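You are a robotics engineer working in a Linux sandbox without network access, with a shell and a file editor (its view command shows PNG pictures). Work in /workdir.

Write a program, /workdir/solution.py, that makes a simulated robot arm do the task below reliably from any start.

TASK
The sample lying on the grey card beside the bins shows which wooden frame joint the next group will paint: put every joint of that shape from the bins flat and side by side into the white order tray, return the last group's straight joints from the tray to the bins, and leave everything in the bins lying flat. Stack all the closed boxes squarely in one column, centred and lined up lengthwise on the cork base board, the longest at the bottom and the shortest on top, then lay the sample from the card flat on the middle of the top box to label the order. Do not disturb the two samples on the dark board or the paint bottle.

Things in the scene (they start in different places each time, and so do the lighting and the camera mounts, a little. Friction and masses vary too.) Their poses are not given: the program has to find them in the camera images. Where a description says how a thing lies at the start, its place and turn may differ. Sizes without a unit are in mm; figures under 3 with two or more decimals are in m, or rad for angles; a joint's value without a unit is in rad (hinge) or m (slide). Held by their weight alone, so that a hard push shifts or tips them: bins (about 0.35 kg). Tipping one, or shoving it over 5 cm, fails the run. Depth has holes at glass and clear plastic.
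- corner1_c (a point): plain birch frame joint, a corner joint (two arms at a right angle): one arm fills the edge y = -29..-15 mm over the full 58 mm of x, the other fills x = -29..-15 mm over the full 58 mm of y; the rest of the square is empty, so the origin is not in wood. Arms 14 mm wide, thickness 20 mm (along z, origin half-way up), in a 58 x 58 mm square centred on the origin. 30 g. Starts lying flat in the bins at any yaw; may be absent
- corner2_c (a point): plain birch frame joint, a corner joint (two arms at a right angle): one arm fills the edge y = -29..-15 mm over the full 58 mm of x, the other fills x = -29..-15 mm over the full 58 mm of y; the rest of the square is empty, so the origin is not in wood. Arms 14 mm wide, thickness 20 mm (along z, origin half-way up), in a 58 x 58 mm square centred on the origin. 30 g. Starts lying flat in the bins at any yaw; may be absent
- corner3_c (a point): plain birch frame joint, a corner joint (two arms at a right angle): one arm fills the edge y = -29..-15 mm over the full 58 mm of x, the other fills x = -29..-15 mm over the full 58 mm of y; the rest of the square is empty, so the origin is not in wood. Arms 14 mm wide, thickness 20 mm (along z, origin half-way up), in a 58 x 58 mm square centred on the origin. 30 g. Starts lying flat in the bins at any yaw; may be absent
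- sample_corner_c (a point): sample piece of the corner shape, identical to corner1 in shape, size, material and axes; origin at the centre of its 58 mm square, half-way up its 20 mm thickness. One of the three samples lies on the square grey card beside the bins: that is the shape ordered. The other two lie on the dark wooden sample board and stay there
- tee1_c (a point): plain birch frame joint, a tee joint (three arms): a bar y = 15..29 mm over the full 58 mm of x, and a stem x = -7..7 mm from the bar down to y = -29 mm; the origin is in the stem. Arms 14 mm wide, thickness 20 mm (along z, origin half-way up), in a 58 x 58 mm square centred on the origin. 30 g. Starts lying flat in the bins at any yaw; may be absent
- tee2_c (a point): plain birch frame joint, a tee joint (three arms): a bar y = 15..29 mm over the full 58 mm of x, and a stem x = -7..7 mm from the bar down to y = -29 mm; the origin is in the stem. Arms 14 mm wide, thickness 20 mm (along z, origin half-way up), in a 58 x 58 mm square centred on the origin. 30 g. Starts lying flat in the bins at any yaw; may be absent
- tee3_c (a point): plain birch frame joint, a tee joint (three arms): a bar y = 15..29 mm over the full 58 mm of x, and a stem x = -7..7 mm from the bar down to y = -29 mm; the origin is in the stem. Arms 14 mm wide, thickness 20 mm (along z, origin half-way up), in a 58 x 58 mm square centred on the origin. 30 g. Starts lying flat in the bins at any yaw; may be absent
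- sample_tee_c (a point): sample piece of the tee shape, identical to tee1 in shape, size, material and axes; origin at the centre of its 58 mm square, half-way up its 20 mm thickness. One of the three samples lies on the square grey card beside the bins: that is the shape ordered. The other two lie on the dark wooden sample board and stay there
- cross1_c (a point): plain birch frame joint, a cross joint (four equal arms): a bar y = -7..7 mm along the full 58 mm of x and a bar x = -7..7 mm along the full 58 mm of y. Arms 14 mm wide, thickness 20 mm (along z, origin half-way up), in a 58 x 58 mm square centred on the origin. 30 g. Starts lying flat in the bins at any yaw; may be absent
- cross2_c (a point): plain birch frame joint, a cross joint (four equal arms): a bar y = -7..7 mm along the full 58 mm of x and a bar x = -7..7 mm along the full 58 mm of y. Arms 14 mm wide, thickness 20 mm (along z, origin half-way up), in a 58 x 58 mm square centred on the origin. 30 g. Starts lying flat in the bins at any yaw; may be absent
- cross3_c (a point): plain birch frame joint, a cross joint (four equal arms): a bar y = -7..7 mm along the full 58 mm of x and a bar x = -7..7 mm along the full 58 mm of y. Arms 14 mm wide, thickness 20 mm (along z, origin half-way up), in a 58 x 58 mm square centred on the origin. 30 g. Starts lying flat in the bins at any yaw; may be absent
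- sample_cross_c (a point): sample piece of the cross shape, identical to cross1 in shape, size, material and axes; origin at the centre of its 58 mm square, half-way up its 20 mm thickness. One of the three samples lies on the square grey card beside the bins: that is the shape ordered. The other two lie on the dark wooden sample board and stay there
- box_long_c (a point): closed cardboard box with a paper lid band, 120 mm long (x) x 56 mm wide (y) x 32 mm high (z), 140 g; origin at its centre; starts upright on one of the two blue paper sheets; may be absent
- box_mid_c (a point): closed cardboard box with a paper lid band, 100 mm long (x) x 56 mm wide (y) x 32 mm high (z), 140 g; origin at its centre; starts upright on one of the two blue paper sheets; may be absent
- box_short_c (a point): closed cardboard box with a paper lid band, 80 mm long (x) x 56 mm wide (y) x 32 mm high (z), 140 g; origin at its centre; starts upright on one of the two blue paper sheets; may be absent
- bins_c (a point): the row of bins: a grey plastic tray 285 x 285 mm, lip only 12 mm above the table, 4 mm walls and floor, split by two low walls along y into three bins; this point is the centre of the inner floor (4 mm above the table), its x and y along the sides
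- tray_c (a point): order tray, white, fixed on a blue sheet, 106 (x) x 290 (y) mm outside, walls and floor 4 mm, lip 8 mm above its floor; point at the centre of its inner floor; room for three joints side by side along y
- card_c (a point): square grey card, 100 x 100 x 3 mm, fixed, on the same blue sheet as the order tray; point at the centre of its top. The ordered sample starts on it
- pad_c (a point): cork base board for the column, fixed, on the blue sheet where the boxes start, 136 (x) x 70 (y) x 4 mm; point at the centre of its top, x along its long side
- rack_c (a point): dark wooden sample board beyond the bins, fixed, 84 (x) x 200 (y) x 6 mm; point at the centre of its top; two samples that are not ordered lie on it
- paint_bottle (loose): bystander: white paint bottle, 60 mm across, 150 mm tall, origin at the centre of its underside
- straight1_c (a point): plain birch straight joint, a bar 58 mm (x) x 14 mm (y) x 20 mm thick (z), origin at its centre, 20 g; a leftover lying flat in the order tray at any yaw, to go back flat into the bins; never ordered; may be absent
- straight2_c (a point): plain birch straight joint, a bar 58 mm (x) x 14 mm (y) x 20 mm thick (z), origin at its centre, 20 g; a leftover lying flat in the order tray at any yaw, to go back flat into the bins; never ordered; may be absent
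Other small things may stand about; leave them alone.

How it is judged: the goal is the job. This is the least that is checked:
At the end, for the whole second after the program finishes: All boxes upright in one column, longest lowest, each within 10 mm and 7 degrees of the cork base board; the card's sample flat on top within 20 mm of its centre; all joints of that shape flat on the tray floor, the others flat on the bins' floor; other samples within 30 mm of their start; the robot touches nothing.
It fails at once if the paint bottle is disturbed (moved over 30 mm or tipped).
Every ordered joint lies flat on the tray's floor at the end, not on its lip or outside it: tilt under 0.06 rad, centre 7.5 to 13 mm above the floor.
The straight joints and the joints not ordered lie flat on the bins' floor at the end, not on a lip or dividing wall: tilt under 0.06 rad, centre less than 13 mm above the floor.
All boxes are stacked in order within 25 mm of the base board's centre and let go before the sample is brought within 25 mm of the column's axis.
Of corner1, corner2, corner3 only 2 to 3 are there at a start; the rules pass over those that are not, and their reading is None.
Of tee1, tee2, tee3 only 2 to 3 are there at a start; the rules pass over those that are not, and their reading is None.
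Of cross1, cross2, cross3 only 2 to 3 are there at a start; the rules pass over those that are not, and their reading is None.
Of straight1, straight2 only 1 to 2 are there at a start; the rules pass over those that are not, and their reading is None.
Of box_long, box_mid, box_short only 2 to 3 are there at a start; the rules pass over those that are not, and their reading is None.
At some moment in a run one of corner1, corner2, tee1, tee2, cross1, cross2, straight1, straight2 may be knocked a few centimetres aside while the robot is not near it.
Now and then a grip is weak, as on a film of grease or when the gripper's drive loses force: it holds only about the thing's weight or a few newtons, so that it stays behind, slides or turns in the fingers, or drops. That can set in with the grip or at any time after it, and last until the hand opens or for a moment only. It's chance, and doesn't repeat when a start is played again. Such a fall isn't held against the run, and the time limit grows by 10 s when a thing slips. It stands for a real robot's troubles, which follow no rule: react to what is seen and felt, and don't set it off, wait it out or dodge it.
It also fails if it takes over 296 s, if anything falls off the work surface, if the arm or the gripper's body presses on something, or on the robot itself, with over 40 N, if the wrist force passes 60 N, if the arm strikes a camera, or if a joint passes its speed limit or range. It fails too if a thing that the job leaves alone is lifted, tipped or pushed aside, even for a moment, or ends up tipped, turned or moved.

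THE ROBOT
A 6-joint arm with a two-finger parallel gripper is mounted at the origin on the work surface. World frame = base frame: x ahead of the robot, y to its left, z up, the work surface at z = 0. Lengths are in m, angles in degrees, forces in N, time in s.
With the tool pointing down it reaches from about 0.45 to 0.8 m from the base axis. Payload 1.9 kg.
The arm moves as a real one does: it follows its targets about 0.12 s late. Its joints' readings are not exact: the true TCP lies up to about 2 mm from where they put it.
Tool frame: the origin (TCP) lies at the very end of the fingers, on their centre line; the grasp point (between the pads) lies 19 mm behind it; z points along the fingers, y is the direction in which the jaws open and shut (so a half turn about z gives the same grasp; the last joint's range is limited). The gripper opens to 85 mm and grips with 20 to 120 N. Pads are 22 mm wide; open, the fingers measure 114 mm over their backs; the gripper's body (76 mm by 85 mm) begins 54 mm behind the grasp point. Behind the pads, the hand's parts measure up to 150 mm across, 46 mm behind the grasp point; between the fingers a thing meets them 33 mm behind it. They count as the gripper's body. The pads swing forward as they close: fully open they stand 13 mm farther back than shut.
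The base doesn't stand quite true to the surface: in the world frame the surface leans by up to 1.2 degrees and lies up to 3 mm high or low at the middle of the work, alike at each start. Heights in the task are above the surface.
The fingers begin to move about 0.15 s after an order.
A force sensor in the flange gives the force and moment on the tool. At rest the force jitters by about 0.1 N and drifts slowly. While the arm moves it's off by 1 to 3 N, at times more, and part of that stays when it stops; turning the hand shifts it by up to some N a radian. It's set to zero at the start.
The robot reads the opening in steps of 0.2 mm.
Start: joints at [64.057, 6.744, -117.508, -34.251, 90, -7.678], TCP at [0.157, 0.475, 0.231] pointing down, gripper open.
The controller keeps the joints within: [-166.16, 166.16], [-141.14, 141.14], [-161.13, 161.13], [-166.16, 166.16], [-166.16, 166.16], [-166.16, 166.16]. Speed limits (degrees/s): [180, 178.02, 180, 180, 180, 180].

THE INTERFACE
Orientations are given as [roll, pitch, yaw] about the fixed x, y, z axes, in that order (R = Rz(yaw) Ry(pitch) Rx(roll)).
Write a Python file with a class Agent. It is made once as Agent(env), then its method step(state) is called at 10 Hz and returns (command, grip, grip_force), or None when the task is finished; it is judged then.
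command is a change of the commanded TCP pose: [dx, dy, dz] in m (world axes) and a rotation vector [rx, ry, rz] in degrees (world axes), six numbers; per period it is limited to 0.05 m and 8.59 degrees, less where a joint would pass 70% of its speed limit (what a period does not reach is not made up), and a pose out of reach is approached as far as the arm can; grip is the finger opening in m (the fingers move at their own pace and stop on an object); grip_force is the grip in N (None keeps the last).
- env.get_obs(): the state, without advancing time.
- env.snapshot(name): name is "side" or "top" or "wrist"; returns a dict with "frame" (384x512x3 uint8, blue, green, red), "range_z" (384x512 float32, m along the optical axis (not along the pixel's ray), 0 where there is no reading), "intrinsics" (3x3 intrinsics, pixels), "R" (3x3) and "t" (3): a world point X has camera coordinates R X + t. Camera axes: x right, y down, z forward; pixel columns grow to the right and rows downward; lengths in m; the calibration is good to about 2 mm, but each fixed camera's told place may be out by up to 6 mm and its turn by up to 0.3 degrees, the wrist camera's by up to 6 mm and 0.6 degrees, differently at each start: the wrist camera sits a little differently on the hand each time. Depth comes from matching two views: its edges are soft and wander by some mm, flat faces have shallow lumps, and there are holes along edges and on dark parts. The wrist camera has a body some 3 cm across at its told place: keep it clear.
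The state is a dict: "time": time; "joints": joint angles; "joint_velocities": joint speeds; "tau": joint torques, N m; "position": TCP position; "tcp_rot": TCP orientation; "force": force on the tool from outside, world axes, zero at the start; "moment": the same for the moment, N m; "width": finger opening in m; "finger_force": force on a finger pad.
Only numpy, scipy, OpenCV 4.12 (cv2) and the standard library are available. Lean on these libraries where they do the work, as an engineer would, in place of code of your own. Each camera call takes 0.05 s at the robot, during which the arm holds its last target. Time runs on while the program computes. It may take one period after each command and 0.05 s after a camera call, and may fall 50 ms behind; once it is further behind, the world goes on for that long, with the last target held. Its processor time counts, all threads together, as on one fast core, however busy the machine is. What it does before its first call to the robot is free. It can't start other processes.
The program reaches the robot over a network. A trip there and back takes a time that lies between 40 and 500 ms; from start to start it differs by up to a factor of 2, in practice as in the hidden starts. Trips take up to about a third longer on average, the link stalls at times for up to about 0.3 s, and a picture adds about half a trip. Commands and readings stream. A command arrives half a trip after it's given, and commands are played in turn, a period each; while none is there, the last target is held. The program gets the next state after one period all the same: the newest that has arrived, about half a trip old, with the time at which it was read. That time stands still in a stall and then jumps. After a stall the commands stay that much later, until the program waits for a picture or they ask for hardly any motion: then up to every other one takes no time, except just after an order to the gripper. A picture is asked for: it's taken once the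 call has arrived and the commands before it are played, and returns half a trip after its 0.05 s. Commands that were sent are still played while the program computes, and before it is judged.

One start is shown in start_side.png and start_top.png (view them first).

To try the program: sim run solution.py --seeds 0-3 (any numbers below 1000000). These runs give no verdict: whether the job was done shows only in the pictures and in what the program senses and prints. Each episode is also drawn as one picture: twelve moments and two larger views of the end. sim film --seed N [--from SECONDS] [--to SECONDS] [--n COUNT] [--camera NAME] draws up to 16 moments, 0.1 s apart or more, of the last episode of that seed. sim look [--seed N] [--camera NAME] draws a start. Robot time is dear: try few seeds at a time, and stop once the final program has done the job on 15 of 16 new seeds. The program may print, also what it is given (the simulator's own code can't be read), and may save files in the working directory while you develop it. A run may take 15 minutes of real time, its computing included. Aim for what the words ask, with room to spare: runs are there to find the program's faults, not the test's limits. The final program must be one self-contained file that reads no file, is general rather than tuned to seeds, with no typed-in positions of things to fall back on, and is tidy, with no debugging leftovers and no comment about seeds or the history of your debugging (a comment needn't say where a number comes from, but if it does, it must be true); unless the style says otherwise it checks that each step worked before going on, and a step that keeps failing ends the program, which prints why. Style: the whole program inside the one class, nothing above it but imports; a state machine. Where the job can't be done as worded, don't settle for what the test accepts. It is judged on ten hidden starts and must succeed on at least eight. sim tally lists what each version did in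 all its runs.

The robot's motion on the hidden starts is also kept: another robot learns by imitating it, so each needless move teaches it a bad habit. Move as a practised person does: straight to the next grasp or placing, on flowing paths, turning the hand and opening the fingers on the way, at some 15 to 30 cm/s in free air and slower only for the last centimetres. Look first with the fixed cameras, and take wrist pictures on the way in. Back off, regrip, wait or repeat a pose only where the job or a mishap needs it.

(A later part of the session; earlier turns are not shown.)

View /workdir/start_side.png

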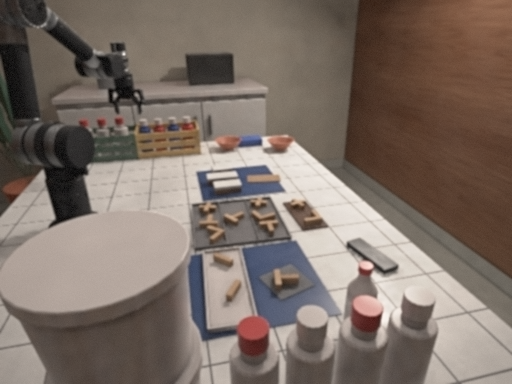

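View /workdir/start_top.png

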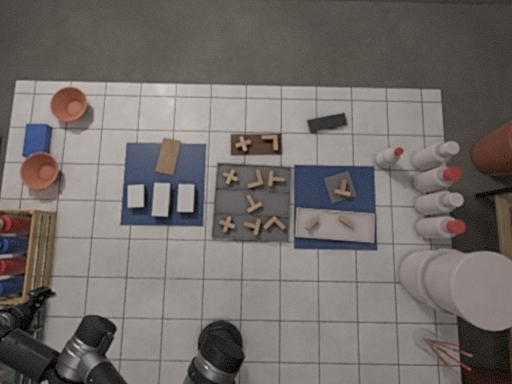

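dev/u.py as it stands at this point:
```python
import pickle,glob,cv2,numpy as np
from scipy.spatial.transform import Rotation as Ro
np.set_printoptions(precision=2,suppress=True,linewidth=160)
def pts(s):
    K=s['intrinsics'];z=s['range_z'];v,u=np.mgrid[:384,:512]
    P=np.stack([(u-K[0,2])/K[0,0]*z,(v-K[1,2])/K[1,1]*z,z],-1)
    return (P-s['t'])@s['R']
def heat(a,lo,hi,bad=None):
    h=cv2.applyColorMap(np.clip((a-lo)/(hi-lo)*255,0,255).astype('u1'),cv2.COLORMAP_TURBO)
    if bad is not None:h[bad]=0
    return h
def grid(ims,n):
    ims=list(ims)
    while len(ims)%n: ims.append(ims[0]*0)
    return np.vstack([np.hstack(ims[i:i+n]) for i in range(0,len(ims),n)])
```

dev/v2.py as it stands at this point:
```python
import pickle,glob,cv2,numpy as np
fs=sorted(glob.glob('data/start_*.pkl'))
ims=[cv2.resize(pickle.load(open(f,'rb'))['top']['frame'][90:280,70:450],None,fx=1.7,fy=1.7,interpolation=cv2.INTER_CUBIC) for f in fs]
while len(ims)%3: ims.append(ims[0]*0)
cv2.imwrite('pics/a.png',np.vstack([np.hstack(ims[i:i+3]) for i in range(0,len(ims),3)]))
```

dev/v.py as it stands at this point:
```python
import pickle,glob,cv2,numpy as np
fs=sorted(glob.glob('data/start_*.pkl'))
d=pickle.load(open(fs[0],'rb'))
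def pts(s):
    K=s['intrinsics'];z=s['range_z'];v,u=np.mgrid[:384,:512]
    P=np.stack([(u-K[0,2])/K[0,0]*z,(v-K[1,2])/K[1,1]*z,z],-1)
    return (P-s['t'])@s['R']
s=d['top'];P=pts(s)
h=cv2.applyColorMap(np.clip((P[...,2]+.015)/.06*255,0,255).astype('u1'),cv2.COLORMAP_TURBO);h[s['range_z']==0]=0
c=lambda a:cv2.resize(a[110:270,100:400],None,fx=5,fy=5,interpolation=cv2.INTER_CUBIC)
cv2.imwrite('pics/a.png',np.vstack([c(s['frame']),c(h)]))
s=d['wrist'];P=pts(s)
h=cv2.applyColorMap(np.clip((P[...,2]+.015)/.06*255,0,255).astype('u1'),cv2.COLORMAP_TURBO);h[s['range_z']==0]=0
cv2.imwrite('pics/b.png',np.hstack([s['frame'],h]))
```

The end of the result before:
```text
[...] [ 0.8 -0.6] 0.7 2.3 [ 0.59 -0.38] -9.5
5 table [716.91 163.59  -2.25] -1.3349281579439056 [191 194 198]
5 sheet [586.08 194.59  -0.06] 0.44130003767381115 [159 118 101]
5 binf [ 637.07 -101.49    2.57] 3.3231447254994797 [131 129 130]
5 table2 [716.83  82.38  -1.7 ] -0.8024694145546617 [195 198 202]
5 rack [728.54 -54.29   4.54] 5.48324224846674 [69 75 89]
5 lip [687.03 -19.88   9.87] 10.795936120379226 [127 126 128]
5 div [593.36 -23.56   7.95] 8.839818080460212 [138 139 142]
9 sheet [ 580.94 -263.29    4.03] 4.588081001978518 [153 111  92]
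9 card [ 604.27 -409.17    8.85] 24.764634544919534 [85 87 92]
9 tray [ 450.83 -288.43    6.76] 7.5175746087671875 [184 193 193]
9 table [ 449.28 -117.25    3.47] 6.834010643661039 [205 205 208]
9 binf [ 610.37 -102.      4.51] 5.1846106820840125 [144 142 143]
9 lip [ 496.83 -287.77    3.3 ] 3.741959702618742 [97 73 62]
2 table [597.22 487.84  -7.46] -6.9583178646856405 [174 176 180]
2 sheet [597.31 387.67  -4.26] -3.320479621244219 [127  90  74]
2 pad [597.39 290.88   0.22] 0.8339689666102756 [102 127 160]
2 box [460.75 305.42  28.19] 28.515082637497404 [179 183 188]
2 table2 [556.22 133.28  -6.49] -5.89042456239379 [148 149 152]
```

```bash
cd /workdir; cat > dev/v6.py <<'E'
from u import *
fs=sorted(glob.glob('data/start_*.pkl'))
ims=[];rows=[];acc=np.zeros((700,1400),'f4')
for f in fs:
    d=pickle.load(open(f,'rb'));s=d['wrist'];st=d['st']
    Rt=Ro.from_euler('xyz',st['tcp_rot'],degrees=True).as_matrix()@np.diag([1,-1,-1])
    P=((pts(s)-st['position'])@Rt)[(s['range_z']>0)&(s['range_z']<.2)]*1000
    half=st['width']*500
    def peak(v,w=1.):
        c=v[np.argmax([(np.abs(v-a)<w).sum() for a in v[::5]])*5]
        for i in range(3): c=v[np.abs(v-c)<w].mean()
        return c
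    Q=P[(P[:,2]>24)&(P[:,2]<42)&(np.abs(P[:,1])>30)&(np.abs(P[:,1])<60)]
    yl,yr=peak(Q[Q[:,1]>0,1]),peak(Q[Q[:,1]<0,1]); y=(yl+yr)/2; x=peak(Q[:,0])-11
    P=P-[x,y,0]
    T=P[(np.abs(np.abs(P[:,1])-half-3.5)<2.5)&(P[:,0]<9)&(P[:,0]>0)&(np.abs(P[:,2]-51)<10)]
    z=peak(T[:,2])-50.5
    P=P-[0,0,z]
    rows.append([x,y,z,yl-yr,len(T),T[np.abs(T[:,2]-z-50.5)<1.5,2].std()]);print(np.array(rows[-1]))
    for a,b in((np.abs(P[:,1])*8-100,650-P[:,2]*8),(P[:,0]*8+1000,650-P[:,2]*8)):
        k=(a>0)&(a<1399)&(b>0)&(b<699); np.add.at(acc,(b[k].astype(int),a[k].astype(int)),1)
print(np.mean(rows,0),np.std(rows,0))
im=heat(np.log1p(acc),0,3)
for z in(13,50.5): cv2.line(im,(0,int(650-z*8)),(1400,int(650-z*8)),(255,255,255))
for a in(42.7*8-100,57*8-100,1088,912): cv2.line(im,(int(a),0),(int(a),700),(255,255,255))
cv2.imwrite('pics/a.png',im)
E
python3 dev/v6.py
cat > dev/touch.py <<'E'
import numpy as np, pickle, time, sys
sys.path.insert(0,'/workdir/dev')
exec(open('/workdir/dev/scan.py').read().replace('scan_','touch_'))
def run(s):
    s.p=s.st['position'].copy(); s.yaw=s.st['tcp_rot'][2]
    s.pic('top','start'); s.pic('wrist','start')
    s.w=0.002
    yield from s.go([.33,.40,.09],50); yield from s.rest()
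    yield from s.go([.33,.40,.003],50)
    for i in range(4): yield [0]*6
    f0=s.st['force'][2]
    for i in range(60):
        print(round(s.p[2]*1000,2),np.round(s.st['position']*1000,2),round(s.st['force'][2]-f0,2))
        if s.st['force'][2]-f0>6: break
        s.p[2]-=.0004; yield [0,0,-.0004,0,0,0]
    for i in range(4):
        yield [0]*6
        print(round(s.p[2]*1000,2),np.round(s.st['position']*1000,2),round(s.st['force'][2]-f0,2))
    yield from s.go([.33,.40,.03],50)
Agent.run=run
E
sim run dev/touch.py --seeds 0-1
```

View /workdir/pics/a.png

```text
[ -4.41  -2.67   1.86  85.81 221.     0.71]
[ -3.68   3.35   1.12  86.09 217.     0.61]
[ -5.41  -1.24   0.66  85.37 151.     0.7 ]
[ -0.77  -1.06   2.89  85.97 178.     0.71]
[-0.14 -0.69 -4.32 85.97 90.    0.69]
[ 3.02 -2.16 -1.83 85.63 90.    0.64]
[ -1.05  -2.47   5.26  85.34 200.     0.68]
[ -1.31   1.15   1.69  85.91 102.     0.6 ]
[ -2.66   1.53   1.74  85.84 151.     0.58]
[ -1.28  -3.02   2.33  85.73 191.     0.67]
[ -4.42   2.99  -2.09  85.41 146.     0.7 ]
[ -5.94  -2.17  -1.34  85.74 120.     0.64]
[  0.78  -0.29   4.19  85.51 196.     0.66]
[ -1.47  -3.56   3.22  85.66 223.     0.65]
[ -2.05  -0.74   1.1   85.71 162.57   0.66] [ 2.42  2.13  2.56  0.23 46.41  0.04]
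seed 0: ran (8.26 s)
  peaks (forces smoothed over 0.04 s; joint_speed as a share of its limit): {'wrist_N': 29.08, 'joint_speed': 0.26}
  printed:
    3.0 [330.05 399.89   2.96] 0.0
    2.6 [330.07 399.91   2.99] -0.11
    2.2 [330.17 400.     3.12] 0.19
    1.8 [330.33 400.15   3.33] -0.05
    1.4 [330.65 400.45   3.68] -0.23
    1.0 [330.96 400.74   3.92] -0.11
    0.6 [330.81 400.6    3.15] -0.34
    0.2 [330.53 400.34   2.12] 0.17
    -0.2 [330.39 400.21   1.32] 0.03
    -0.6 [330.34 400.16   0.81] 0.03
    -1.0 [3.3031e+02 4.0013e+02 2.9000e-01] 0.02
    -1.4 [ 3.3029e+02  4.0012e+02 -1.1000e-01] -0.34
    -1.8 [330.28 400.1   -0.55] -0.44
    -2.2 [330.28 400.1   -0.95] -0.18
    -2.6 [330.27 400.1   -1.36] 0.01
    -3.0 [330.27 400.1   -1.77] -0.11
    -3.4 [330.27 400.1   -2.17] -0.33
    -3.8 [330.27 400.1   -2.57] -0.08
    -4.2 [330.27 400.1   -2.97] -0.17
    -4.6 [330.27 400.1   -3.37] 0.16
    -5.0 [330.27 400.09  -3.8 ] -0.12
    -5.4 [330.28 400.09  -4.17] 0.13
    -5.8 [330.27 400.09  -4.57] 0.33
    -6.2 [330.27 400.09  -5.01] -0.04
    -6.6 [330.28 400.09  -5.33] 0.29
    -7.0 [330.27 400.1   -5.77] 0.33
    -7.4 [330.27 400.09  -6.17] 0.05
    -7.8 [330.32 400.12  -6.47] 6.29
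    -7.8 [330.39 400.18  -6.52] 16.17
    -7.8 [330.41 400.2   -6.54] 21.23
    -7.8 [330.42 400.2   -6.54] 21.04
    -7.8 [330.42 400.2   -6.54] 20.91
seed 1: ran (9.03 s)
  peaks (forces smoothed over 0.04 s; joint_speed as a share of its limit): {'wrist_N': 36.58, 'joint_speed': 0.26}
  printed:
    3.0 [330.04 399.89   2.96] 0.0
    2.6 [330.06 399.92   2.99] 0.34
    2.2 [330.15 400.     3.11] 0.25
    1.8 [330.35 400.18   3.36] -0.07
    1.4 [330.6  400.42   3.64] -0.34
    1.0 [330.97 400.76   3.92] -0.48
    0.6 [330.78 400.59   3.07] -0.61
    0.2 [330.51 400.33   2.03] -0.13
    -0.2 [330.38 400.22   1.29] -0.52
    -0.6 [330.33 400.17   0.78] -0.47
    -1.0 [3.3031e+02 4.0014e+02 3.4000e-01] -0.31
    -1.4 [ 3.3028e+02  4.0013e+02 -1.8000e-01] -0.33
    -1.8 [330.28 400.12  -0.6 ] -0.37
    -2.2 [330.27 400.11  -0.98] -0.62
    -2.6 [330.27 400.11  -1.36] -0.55
    -3.0 [330.27 400.11  -1.79] -0.29
    -3.4 [330.26 400.11  -2.19] 0.05
    -3.8 [330.26 400.1   -2.63] 0.14
    -4.2 [330.27 400.1   -3.  ] 0.28
    -4.6 [330.27 400.11  -3.4 ] 0.34
    -5.0 [330.27 400.1   -3.83] 0.81
    -5.4 [330.26 400.1   -4.2 ] 0.92
    -5.8 [330.27 400.1   -4.6 ] 0.78
    -6.2 [330.26 400.1   -4.98] 1.01
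    -6.6 [330.27 400.11  -5.36] 0.7
    -7.0 [330.26 400.1   -5.77] 0.67
    -7.4 [330.26 400.1   -6.2 ] 0.54
    -7.8 [330.27 400.1   -6.6 ] 0.63
    -8.2 [330.26 400.1   -7.  ] 0.87
    -8.6 [330.27 400.1   -7.37] 0.39
    -9.0 [330.26 400.11  -7.8 ] 0.65
    -9.4 [330.27 400.1   -8.16] 0.04
    -9.8 [330.26 400.1   -8.57] 0.13
    -10.2 [330.26 400.11  -9.  ] 0.47
    -10.6 [330.26 400.11  -9.37] 0.84
    -11.0 [330.35 400.16  -9.5 ] 12.19
    -11.0 [330.4  400.2   -9.55] 21.86
    -11.0 [330.42 400.22  -9.57] 27.18
    -11.0 [330.42 400.22  -9.57] 26.87
    -11.0 [330.42 400.22  -9.57] 26.92
seed 0 drawn, picture: /workdir/pics/film_17_0.png
seed 1 drawn, picture: /workdir/pics/film_17_1.png
2 run
```

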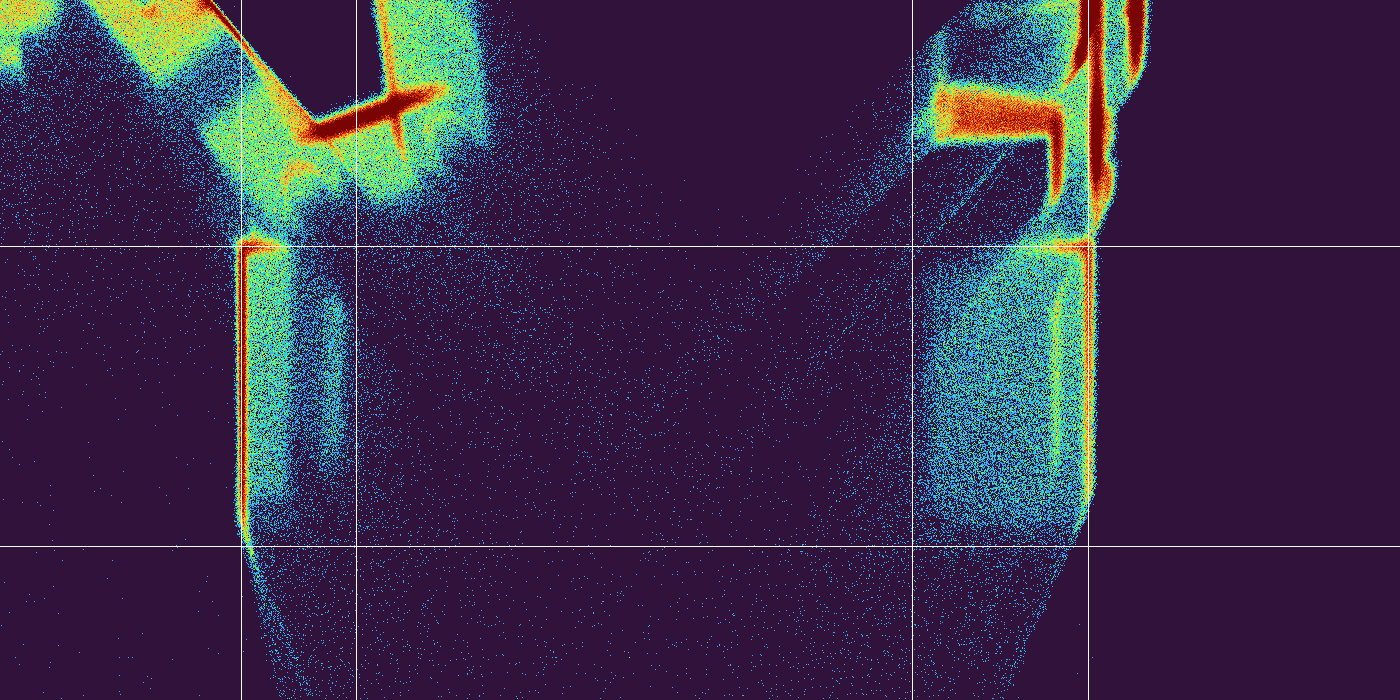

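```bash
cd /workdir; cat > dev/v7.py <<'E'
from u import *
off={0:np.array([-4.41,-2.67,1.86]),1:np.array([-3.68,3.35,1.12])}
def cor(p,o):
    Rc=p['R'].T@Ro.from_euler('xyz',[-16.025,-.054,89.972],degrees=True).as_matrix().T@np.diag([1,-1,-1])
    return pts(p)*1000-Rc@o
for sd,f in enumerate(sorted(glob.glob('data/touch*'))):
    log,pics=pickle.load(open(f,'rb'))
    for p in pics:
      if p['name']=='wrist':
        P=cor(p,off[sd]);k=(np.abs(P[...,0]-330)<40)&(np.abs(P[...,1]-400)<40)&(P[...,2]<10)&(p['range_z']>0)
        print(sd,p['tag'],np.median(P[k][:,2]),k.sum())
log,pics=pickle.load(open(sorted(glob.glob('data/scan*'))[-1],'rb'))
W=[p for p in pics if p['name']=='wrist']
for i in range(3,9):
    p=W[i];P=cor(p,off[1]);f=p['frame'].astype('f4');ch=(f[...,2]-f[...,0])/(f.sum(2)+1)
    m=((ch>.06)&(P[...,2]>17)&(P[...,2]<30)).astype('u1');m=cv2.morphologyEx(m,cv2.MORPH_CLOSE,np.ones((3,3)))
    n,l=cv2.connectedComponents(m);print(i,p['tag'])
    for j in range(1,n):
        k=(l==j)&(p['range_z']>0);Q=P[k]
        if len(Q)>900:
            z=np.percentile(Q[:,2],60);w=p['range_z'][k]**3*(Q[:,2]>z-2.5);print('   ',np.average(Q[:,:2],0,w),round(z,1),round(w.sum(),1),np.percentile(ch[k],[5,50,95]))
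E
python3 dev/v7.py
```

```text
0 start -10.100985076042328 3781
0 rest -7.109325895094901 7242
1 start -12.916661689104032 4116
1 rest -10.454248072426527 9033
3 move7
    [640.66  63.68] 19.4 31.5 [0.09 0.12 0.15]
    [639.2  -22.97] 19.7 32.6 [0.1  0.13 0.16]
    [557.45  74.57] 18.9 30.3 [0.09 0.12 0.12]
    [557.79 -10.45] 19.2 32.6 [0.1  0.12 0.14]
    [467.01 -62.3 ] 18.8 24.3 [0.09 0.11 0.13]
4 move3
    [639.33  62.82] 20.3 30.4 [0.09 0.11 0.14]
    [638.93 -23.44] 20.6 30.7 [0.09 0.12 0.14]
    [557.47  73.4 ] 19.7 25.2 [0.09 0.11 0.14]
    [572.73 -15.2 ] 20.0 17.0 [0.09 0.12 0.15]
    [ 562.5  -111.81] 20.3 33.2 [0.09 0.11 0.14]
5 rest
    [638.96  62.24] 20.7 30.7 [0.09 0.11 0.15]
    [637.75 -23.85] 21.0 30.0 [0.09 0.11 0.14]
    [557.44  78.4 ] 20.0 25.9 [0.09 0.11 0.16]
    [556.89 -11.68] 20.3 31.1 [0.09 0.12 0.15]
    [ 563.44 -111.43] 20.7 31.4 [0.09 0.11 0.14]
6 rest
    [ 750.69 -103.98] 25.0 24.2 [0.12 0.14 0.16]
    [ 561.5  -111.32] 20.6 28.9 [0.09 0.11 0.12]
    [461.03 -60.17] 19.1 32.3 [0.08 0.1  0.12]
    [638.29 -24.64] 21.2 29.7 [0.09 0.12 0.15]
    [762.74 -15.93] 24.6 32.0 [0.1  0.12 0.19]
    [556.22 -11.46] 20.1 31.0 [0.08 0.11 0.13]
    [447.89  59.08] 18.4 23.8 [0.07 0.09 0.11]
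7 rest
    [554.77  73.59] 19.6 29.9 [0.09 0.12 0.12]
    [451.02  66.2 ] 19.0 31.8 [0.09 0.11 0.16]
    [637.92  62.2 ] 20.3 30.5 [0.09 0.12 0.14]
    [554.63  -9.81] 20.5 30.0 [0.09 0.12 0.14]
    [762.28 -14.98] 23.6 31.9 [0.1  0.12 0.13]
    [637.43 -22.07] 21.1 26.7 [0.09 0.12 0.15]
    [460.7  -59.78] 20.3 32.8 [0.09 0.11 0.18]
8 move5
    [621.75 -28.1 ] 22.4 11.5 [0.11 0.13 0.16]
    [573.88 -27.29] 22.0 9.0 [0.08 0.11 0.15]
    [ 559.11 -112.24] 22.4 30.2 [0.09 0.1  0.15]
    [ 611.17 -366.96] 26.0 29.7 [0.09 0.12 0.14]
    [457.89 -60.39] 21.2 30.4 [0.07 0.09 0.17]
```

```bash
cd /workdir; cat > solution.py <<'E'
from types import SimpleNamespace

import cv2
import numpy as np
from scipy.optimize import least_squares
from scipy.spatial import cKDTree
from scipy.spatial.transform import Rotation


class Agent:
    """Fills an order of frame joints, stacks the boxes and labels the column.

    A state machine.  Each state is a generator that yields once per control period and
    returns the name of the next state:

        survey -> choose -> approach -> grasp -> carry -> place -> release -> choose ... -> finish

    and, after a mishap, search (for a lost part) or topple (a part left standing on edge).
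    Every picture updates one model of the scene, and choose works from that model alone.

    Lengths are in mm and angles in degrees, in a frame whose z is normal to the work surface.
    The hand's frame has its origin at the TCP, x towards the wrist camera, y along the jaws'
    travel and z up the fingers.  A hand pose is (x, y, z, yaw, lean about x, lean about y).
    """

    # Outlines, as unions of rectangles (centre x, centre y, half length, half width).
    # "rolled" is a straight joint lying on its side.
    OUTLINE = {
        "corner": [(0, -22, 29, 7), (-22, 0, 7, 29)],
        "tee": [(0, 22, 29, 7), (0, 0, 7, 29)],
        "cross": [(0, 0, 29, 7), (0, 0, 7, 29)],
        "straight": [(0, 0, 29, 7)],
        "rolled": [(0, 0, 29, 10)],
        "long box": [(0, 0, 60, 28)],
        "mid box": [(0, 0, 50, 28)],
        "short box": [(0, 0, 40, 28)],
        "bins": [(0, 0, 142.5, 142.5)],
        "tray": [(0, 0, 53, 145)],
        "board": [(0, 0, 68, 35)],
    }
    WALLS = {
        "bins": [(-140.5, 0, 2, 142.5), (-46.5, 0, 2, 142.5), (46.5, 0, 2, 142.5), (140.5, 0, 2, 142.5),
                 (0, -140.5, 142.5, 2), (0, 140.5, 142.5, 2)],
        "tray": [(-51, 0, 2, 145), (51, 0, 2, 145), (0, -143, 53, 2), (0, 143, 53, 2)],
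    }
    WALL_HEIGHT = 8
    JOINTS = ("corner", "tee", "cross", "straight")
    BOXES = ("long box", "mid box", "short box")
    THICKNESS = {"corner": 20, "tee": 20, "cross": 20, "straight": 20, "rolled": 14,
                 "long box": 32, "mid box": 32, "short box": 32}
    SYMMETRY = {"corner": 360, "tee": 360, "cross": 90, "bins": 90}     # all others: 180
    SLOT_PITCH = 88

    # Grasps in the part's frame: x, y, yaw of the hand, width between the pads, lean, cost.
    # The cheap ones lie nearest to the centre of mass.
    GRASPS = {
        "corner": [(0, -22, 0, 14, 0, 0), (-22, 0, 90, 14, 0, 0), (16, -22, 0, 14, 0, 2.5),
                   (-22, 16, 90, 14, 0, 2.5), (0, -22, 90, 58, 0, 3), (-22, 0, 0, 58, 0, 3)],
        "tee": [(0, 0, 90, 14, 0, 0), (0, 0, 0, 58, 0, 1), (0, -16, 90, 14, 0, 2.5),
                (22, 22, 0, 14, 0, 3), (-22, 22, 0, 14, 0, 3), (0, 22, 90, 58, 0, 3)],
        "cross": [(0, 0, 45, 42, 0, 0), (0, 0, 135, 42, 0, 0), (0, 0, 0, 58, 0, 1.5), (0, 0, 90, 58, 0, 1.5),
                  (22, 0, 0, 14, 0, 2), (-22, 0, 0, 14, 0, 2), (0, 22, 90, 14, 0, 2), (0, -22, 90, 14, 0, 2)],
        "straight": [(0, 0, 0, 14, 0, 0), (14, 0, 0, 14, 0, 2), (-14, 0, 0, 14, 0, 2), (0, 0, 90, 58, 0, 2.5)],
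        "rolled": [(0, 0, 90, 58, 36, 0), (0, 0, 90, 58, -36, 0)],
        "box": [(0, 0, 0, 56, 0, 0), (12, 0, 0, 56, 0, 2), (-12, 0, 0, 56, 0, 2),
                (24, 0, 0, 56, 0, 3.5), (-24, 0, 0, 56, 0, 3.5)],
    }

    PERIOD = 0.1
    SPEED, DESCENT_SPEED, TOUCH_SPEED = 270, 170, 45    # mm/s
    TURN_SPEED = 72                                     # degrees/s
    ACCELERATION = 600                                  # mm/s^2
    LOOK_HEIGHT = 80        # fingertips above a part when its picture is taken
    TRAVEL_GAP = 28         # between the hand or its load and whatever it passes over
    RELEASE_GAP = 1.2       # under a part when it is let go
    MAX_LEAN = 38
    GRIP_FORCE, CONTACT_FORCE = 25, 7                   # N
    WOOD = 0.055            # least warmth of colour of birch and cork
    MAX_TRIES = 7
    TIME_LIMIT = 288

    # ------------------------------------------------------------------ state machine

    def __init__(self, env):
        cv2.setNumThreads(1)
        self.env = env
        self.states = {state.__name__: state for state in (
            self.survey, self.choose, self.approach, self.grasp, self.carry, self.place, self.release,
            self.search, self.topple, self.finish)}
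        self.running = self.survey()
        self.reading = None
        self.random = np.random.default_rng(0)

        self.to_world = np.eye(4)       # work frame -> robot's world frame
        self.mount = None               # wrist camera in the hand's frame, as told
        self.mount_error = np.zeros(3)
        self.top_shift = np.zeros(3)    # brings the top camera into line with the wrist camera
        self.top_errors = []
        self.white = {}
        self.rays = {}
        self.templates = {(kind, yaw): self.template(kind, yaw, 2)
                          for kind in self.THICKNESS for yaw in range(-10, 360, 5)}
        self.rim_points = {kind: self.trace(rects) for kind, rects in self.OUTLINE.items()}
        self.wall_points = {kind: self.trace(rects) for kind, rects in self.WALLS.items()}

        self.parts, self.boxes = [], []
        self.bins = self.tray = self.board = self.sample = None
        self.clutter = np.zeros((0, 3))

        self.pose = self.sent = None    # commanded hand pose; the same as last sent
        self.queue = np.zeros((0, 6))   # its planned change in each coming period
        self.opening = 85
        self.job = self.grip = self.hold = self.spot = None

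    def step(self, state):
        self.reading = state
        if state["time"] > self.TIME_LIMIT:
            return self.give_up("out of time")
        while True:
            try:
                next(self.running)
                return self.command()
            except StopIteration as end:
                if end.value is None:
                    return None
                self.running = self.states[end.value]()

    def report(self, text):
        print(f"{self.reading['time']:5.1f} s  {text}")

    def give_up(self, why):
        self.report(f"giving up: {why}")

    def survey(self):
        """Calibrate the cameras and find everything in the top camera's picture."""
        for _ in range(3):
            top, wrist = self.env.snapshot("top"), self.env.snapshot("wrist")
            self.calibrate(top, wrist)
            self.pose = self.pose_of(self.sensed_hand())
            self.sent = self.pose.copy()
            problem = self.take_stock(self.make_view("top", top))
            if problem is None:
                self.report("to move: " + ", ".join(self.label(p) for p in self.parts if not self.done(p)))
                return "choose"
            yield
        return self.give_up(problem)

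    def choose(self):
        """Pick the next part to move; the hand keeps rising meanwhile."""
        yield from self.follow(1)
        if any(p.status == "lost" for p in self.parts):
            return "search"
        if all(self.done(p) for p in self.parts):
            return "finish"
        self.job = self.next_job()
        if self.job is None:
            return self.give_up("no room to set down any of the parts that are left")
        self.job.tries += 1
        if self.job.tries > self.MAX_TRIES:
            return self.give_up(f"the {self.label(self.job)} failed {self.MAX_TRIES} times")
        return "topple" if self.job.status == "standing" else "approach"

    def approach(self):
        """Swing over to the part, take its picture on the way in and correct the aim."""
        part = self.job
        self.grip = self.plan_grasp(part)
        if self.grip is None:
            return self.give_up(f"the {self.label(part)} is out of reach")
        lift, arrival = self.swing(self.grip.pose, self.top_of(part) + self.LOOK_HEIGHT, 0)
        self.descend(self.grip.pose[2], self.grip.depth + 5, arrival - 3)
        yield from self.follow(lift)
        self.opening = self.grip.opening
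        yield from self.follow(arrival - lift - 1)

        view = self.look("wrist")
        self.observe(view)
        planned = self.grip.pose
        if part.seen_in is view and part.status != "standing" and not self.done(part):
            self.grip = self.plan_grasp(part)
            if self.grip is not None and self.grip.room < -2:
                self.report(f"no room for the fingers beside the {self.label(part)}")
            elif self.grip is not None and self.steer(self.grip.pose - planned):
                self.opening = self.grip.opening
                return "grasp"
        elif part.status == "unsure" or part.seen_in is not view:
            part.status = "lost"
        self.brake()
        return "choose"

    def grasp(self):
        """Finish the descent, close the fingers and check what they hold."""
        part, grip = self.job, self.grip
        if (yield from self.follow(watch=self.contact_watch())):
            self.report(f"the fingers touched something above the {self.label(part)}")
            yield from self.recoil()
            return "choose"
        self.opening = 0
        deadline = self.reading["time"] + 2
        while self.reading["time"] < deadline:
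            before, read_at = self.width(), self.reading["time"]
            yield
            still = self.reading["time"] > read_at and abs(self.width() - before) < 0.5
            if self.width() < grip.width - 5 or (still and self.width() < grip.opening - 2):
                break
        if abs(self.width() - grip.width) > 4:
            self.report(f"missed the {self.label(part)}: the fingers stopped at {self.width():.0f} mm")
            yield from self.let_go(grip.opening)
            return "choose"

        # The pads centre the part between them and square it up; along them it stays where it lay.
        self.hold = grip.hold.copy()
        self.hold[[0, 2], 3] = (np.linalg.inv(self.sensed_hand()) @ part.pose)[[0, 2], 3]
        grip.width = self.width()
        if part.kind == "rolled":
            rolls = [self.hold @ self.turn("x", angle) for angle in (-90, 90)]
            part.kind, self.hold = "straight", max(rolls, key=lambda hold: hold[2, 2])
        part.status, self.spot = "held", None
        return "carry"

    def carry(self):
        """Swing the part to its place, checking both the grip and the place on the way in."""
        part = self.job
        goal = self.plan_place(part, self.hold, self.grip.width)
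        if goal is None:
            return self.give_up(f"nowhere to set down the {self.label(part)}")
        hang = max(0, self.hang(part, self.hold, goal))
        _, arrival = self.swing(goal, goal[2] + 40, hang)
        self.descend(goal[2], 6, arrival - 2)
        if (yield from self.follow(arrival - 2, self.dropped)):
            return self.note_drop()

        view = self.look("wrist")
        self.observe(view)
        if not self.check_hold(view):
            return self.note_drop()
        update = self.plan_place(part, self.hold, self.grip.width)
        if update is not None and self.steer(update - goal):
            return "place"
        self.brake()
        part.tries += 1
        if part.tries > self.MAX_TRIES:
            return self.give_up(f"cannot line up the {self.label(part)} with its place")
        return "carry"

    def place(self):
        """Lower the part until it is just clear of its support, or touches."""
        touched = self.contact_watch()
        if (yield from self.follow(watch=lambda: touched() or self.dropped())):
            if self.dropped():
                return self.note_drop()
            gap = self.sensed_hand()[2, 3] - self.end_pose()[2]
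            self.report(f"the {self.label(self.job)} touched down {gap:.0f} mm early")
            yield from self.recoil(rise=0)
        return "release"

    def release(self):
        """Let go, and check the result while the fingers open."""
        part = self.job
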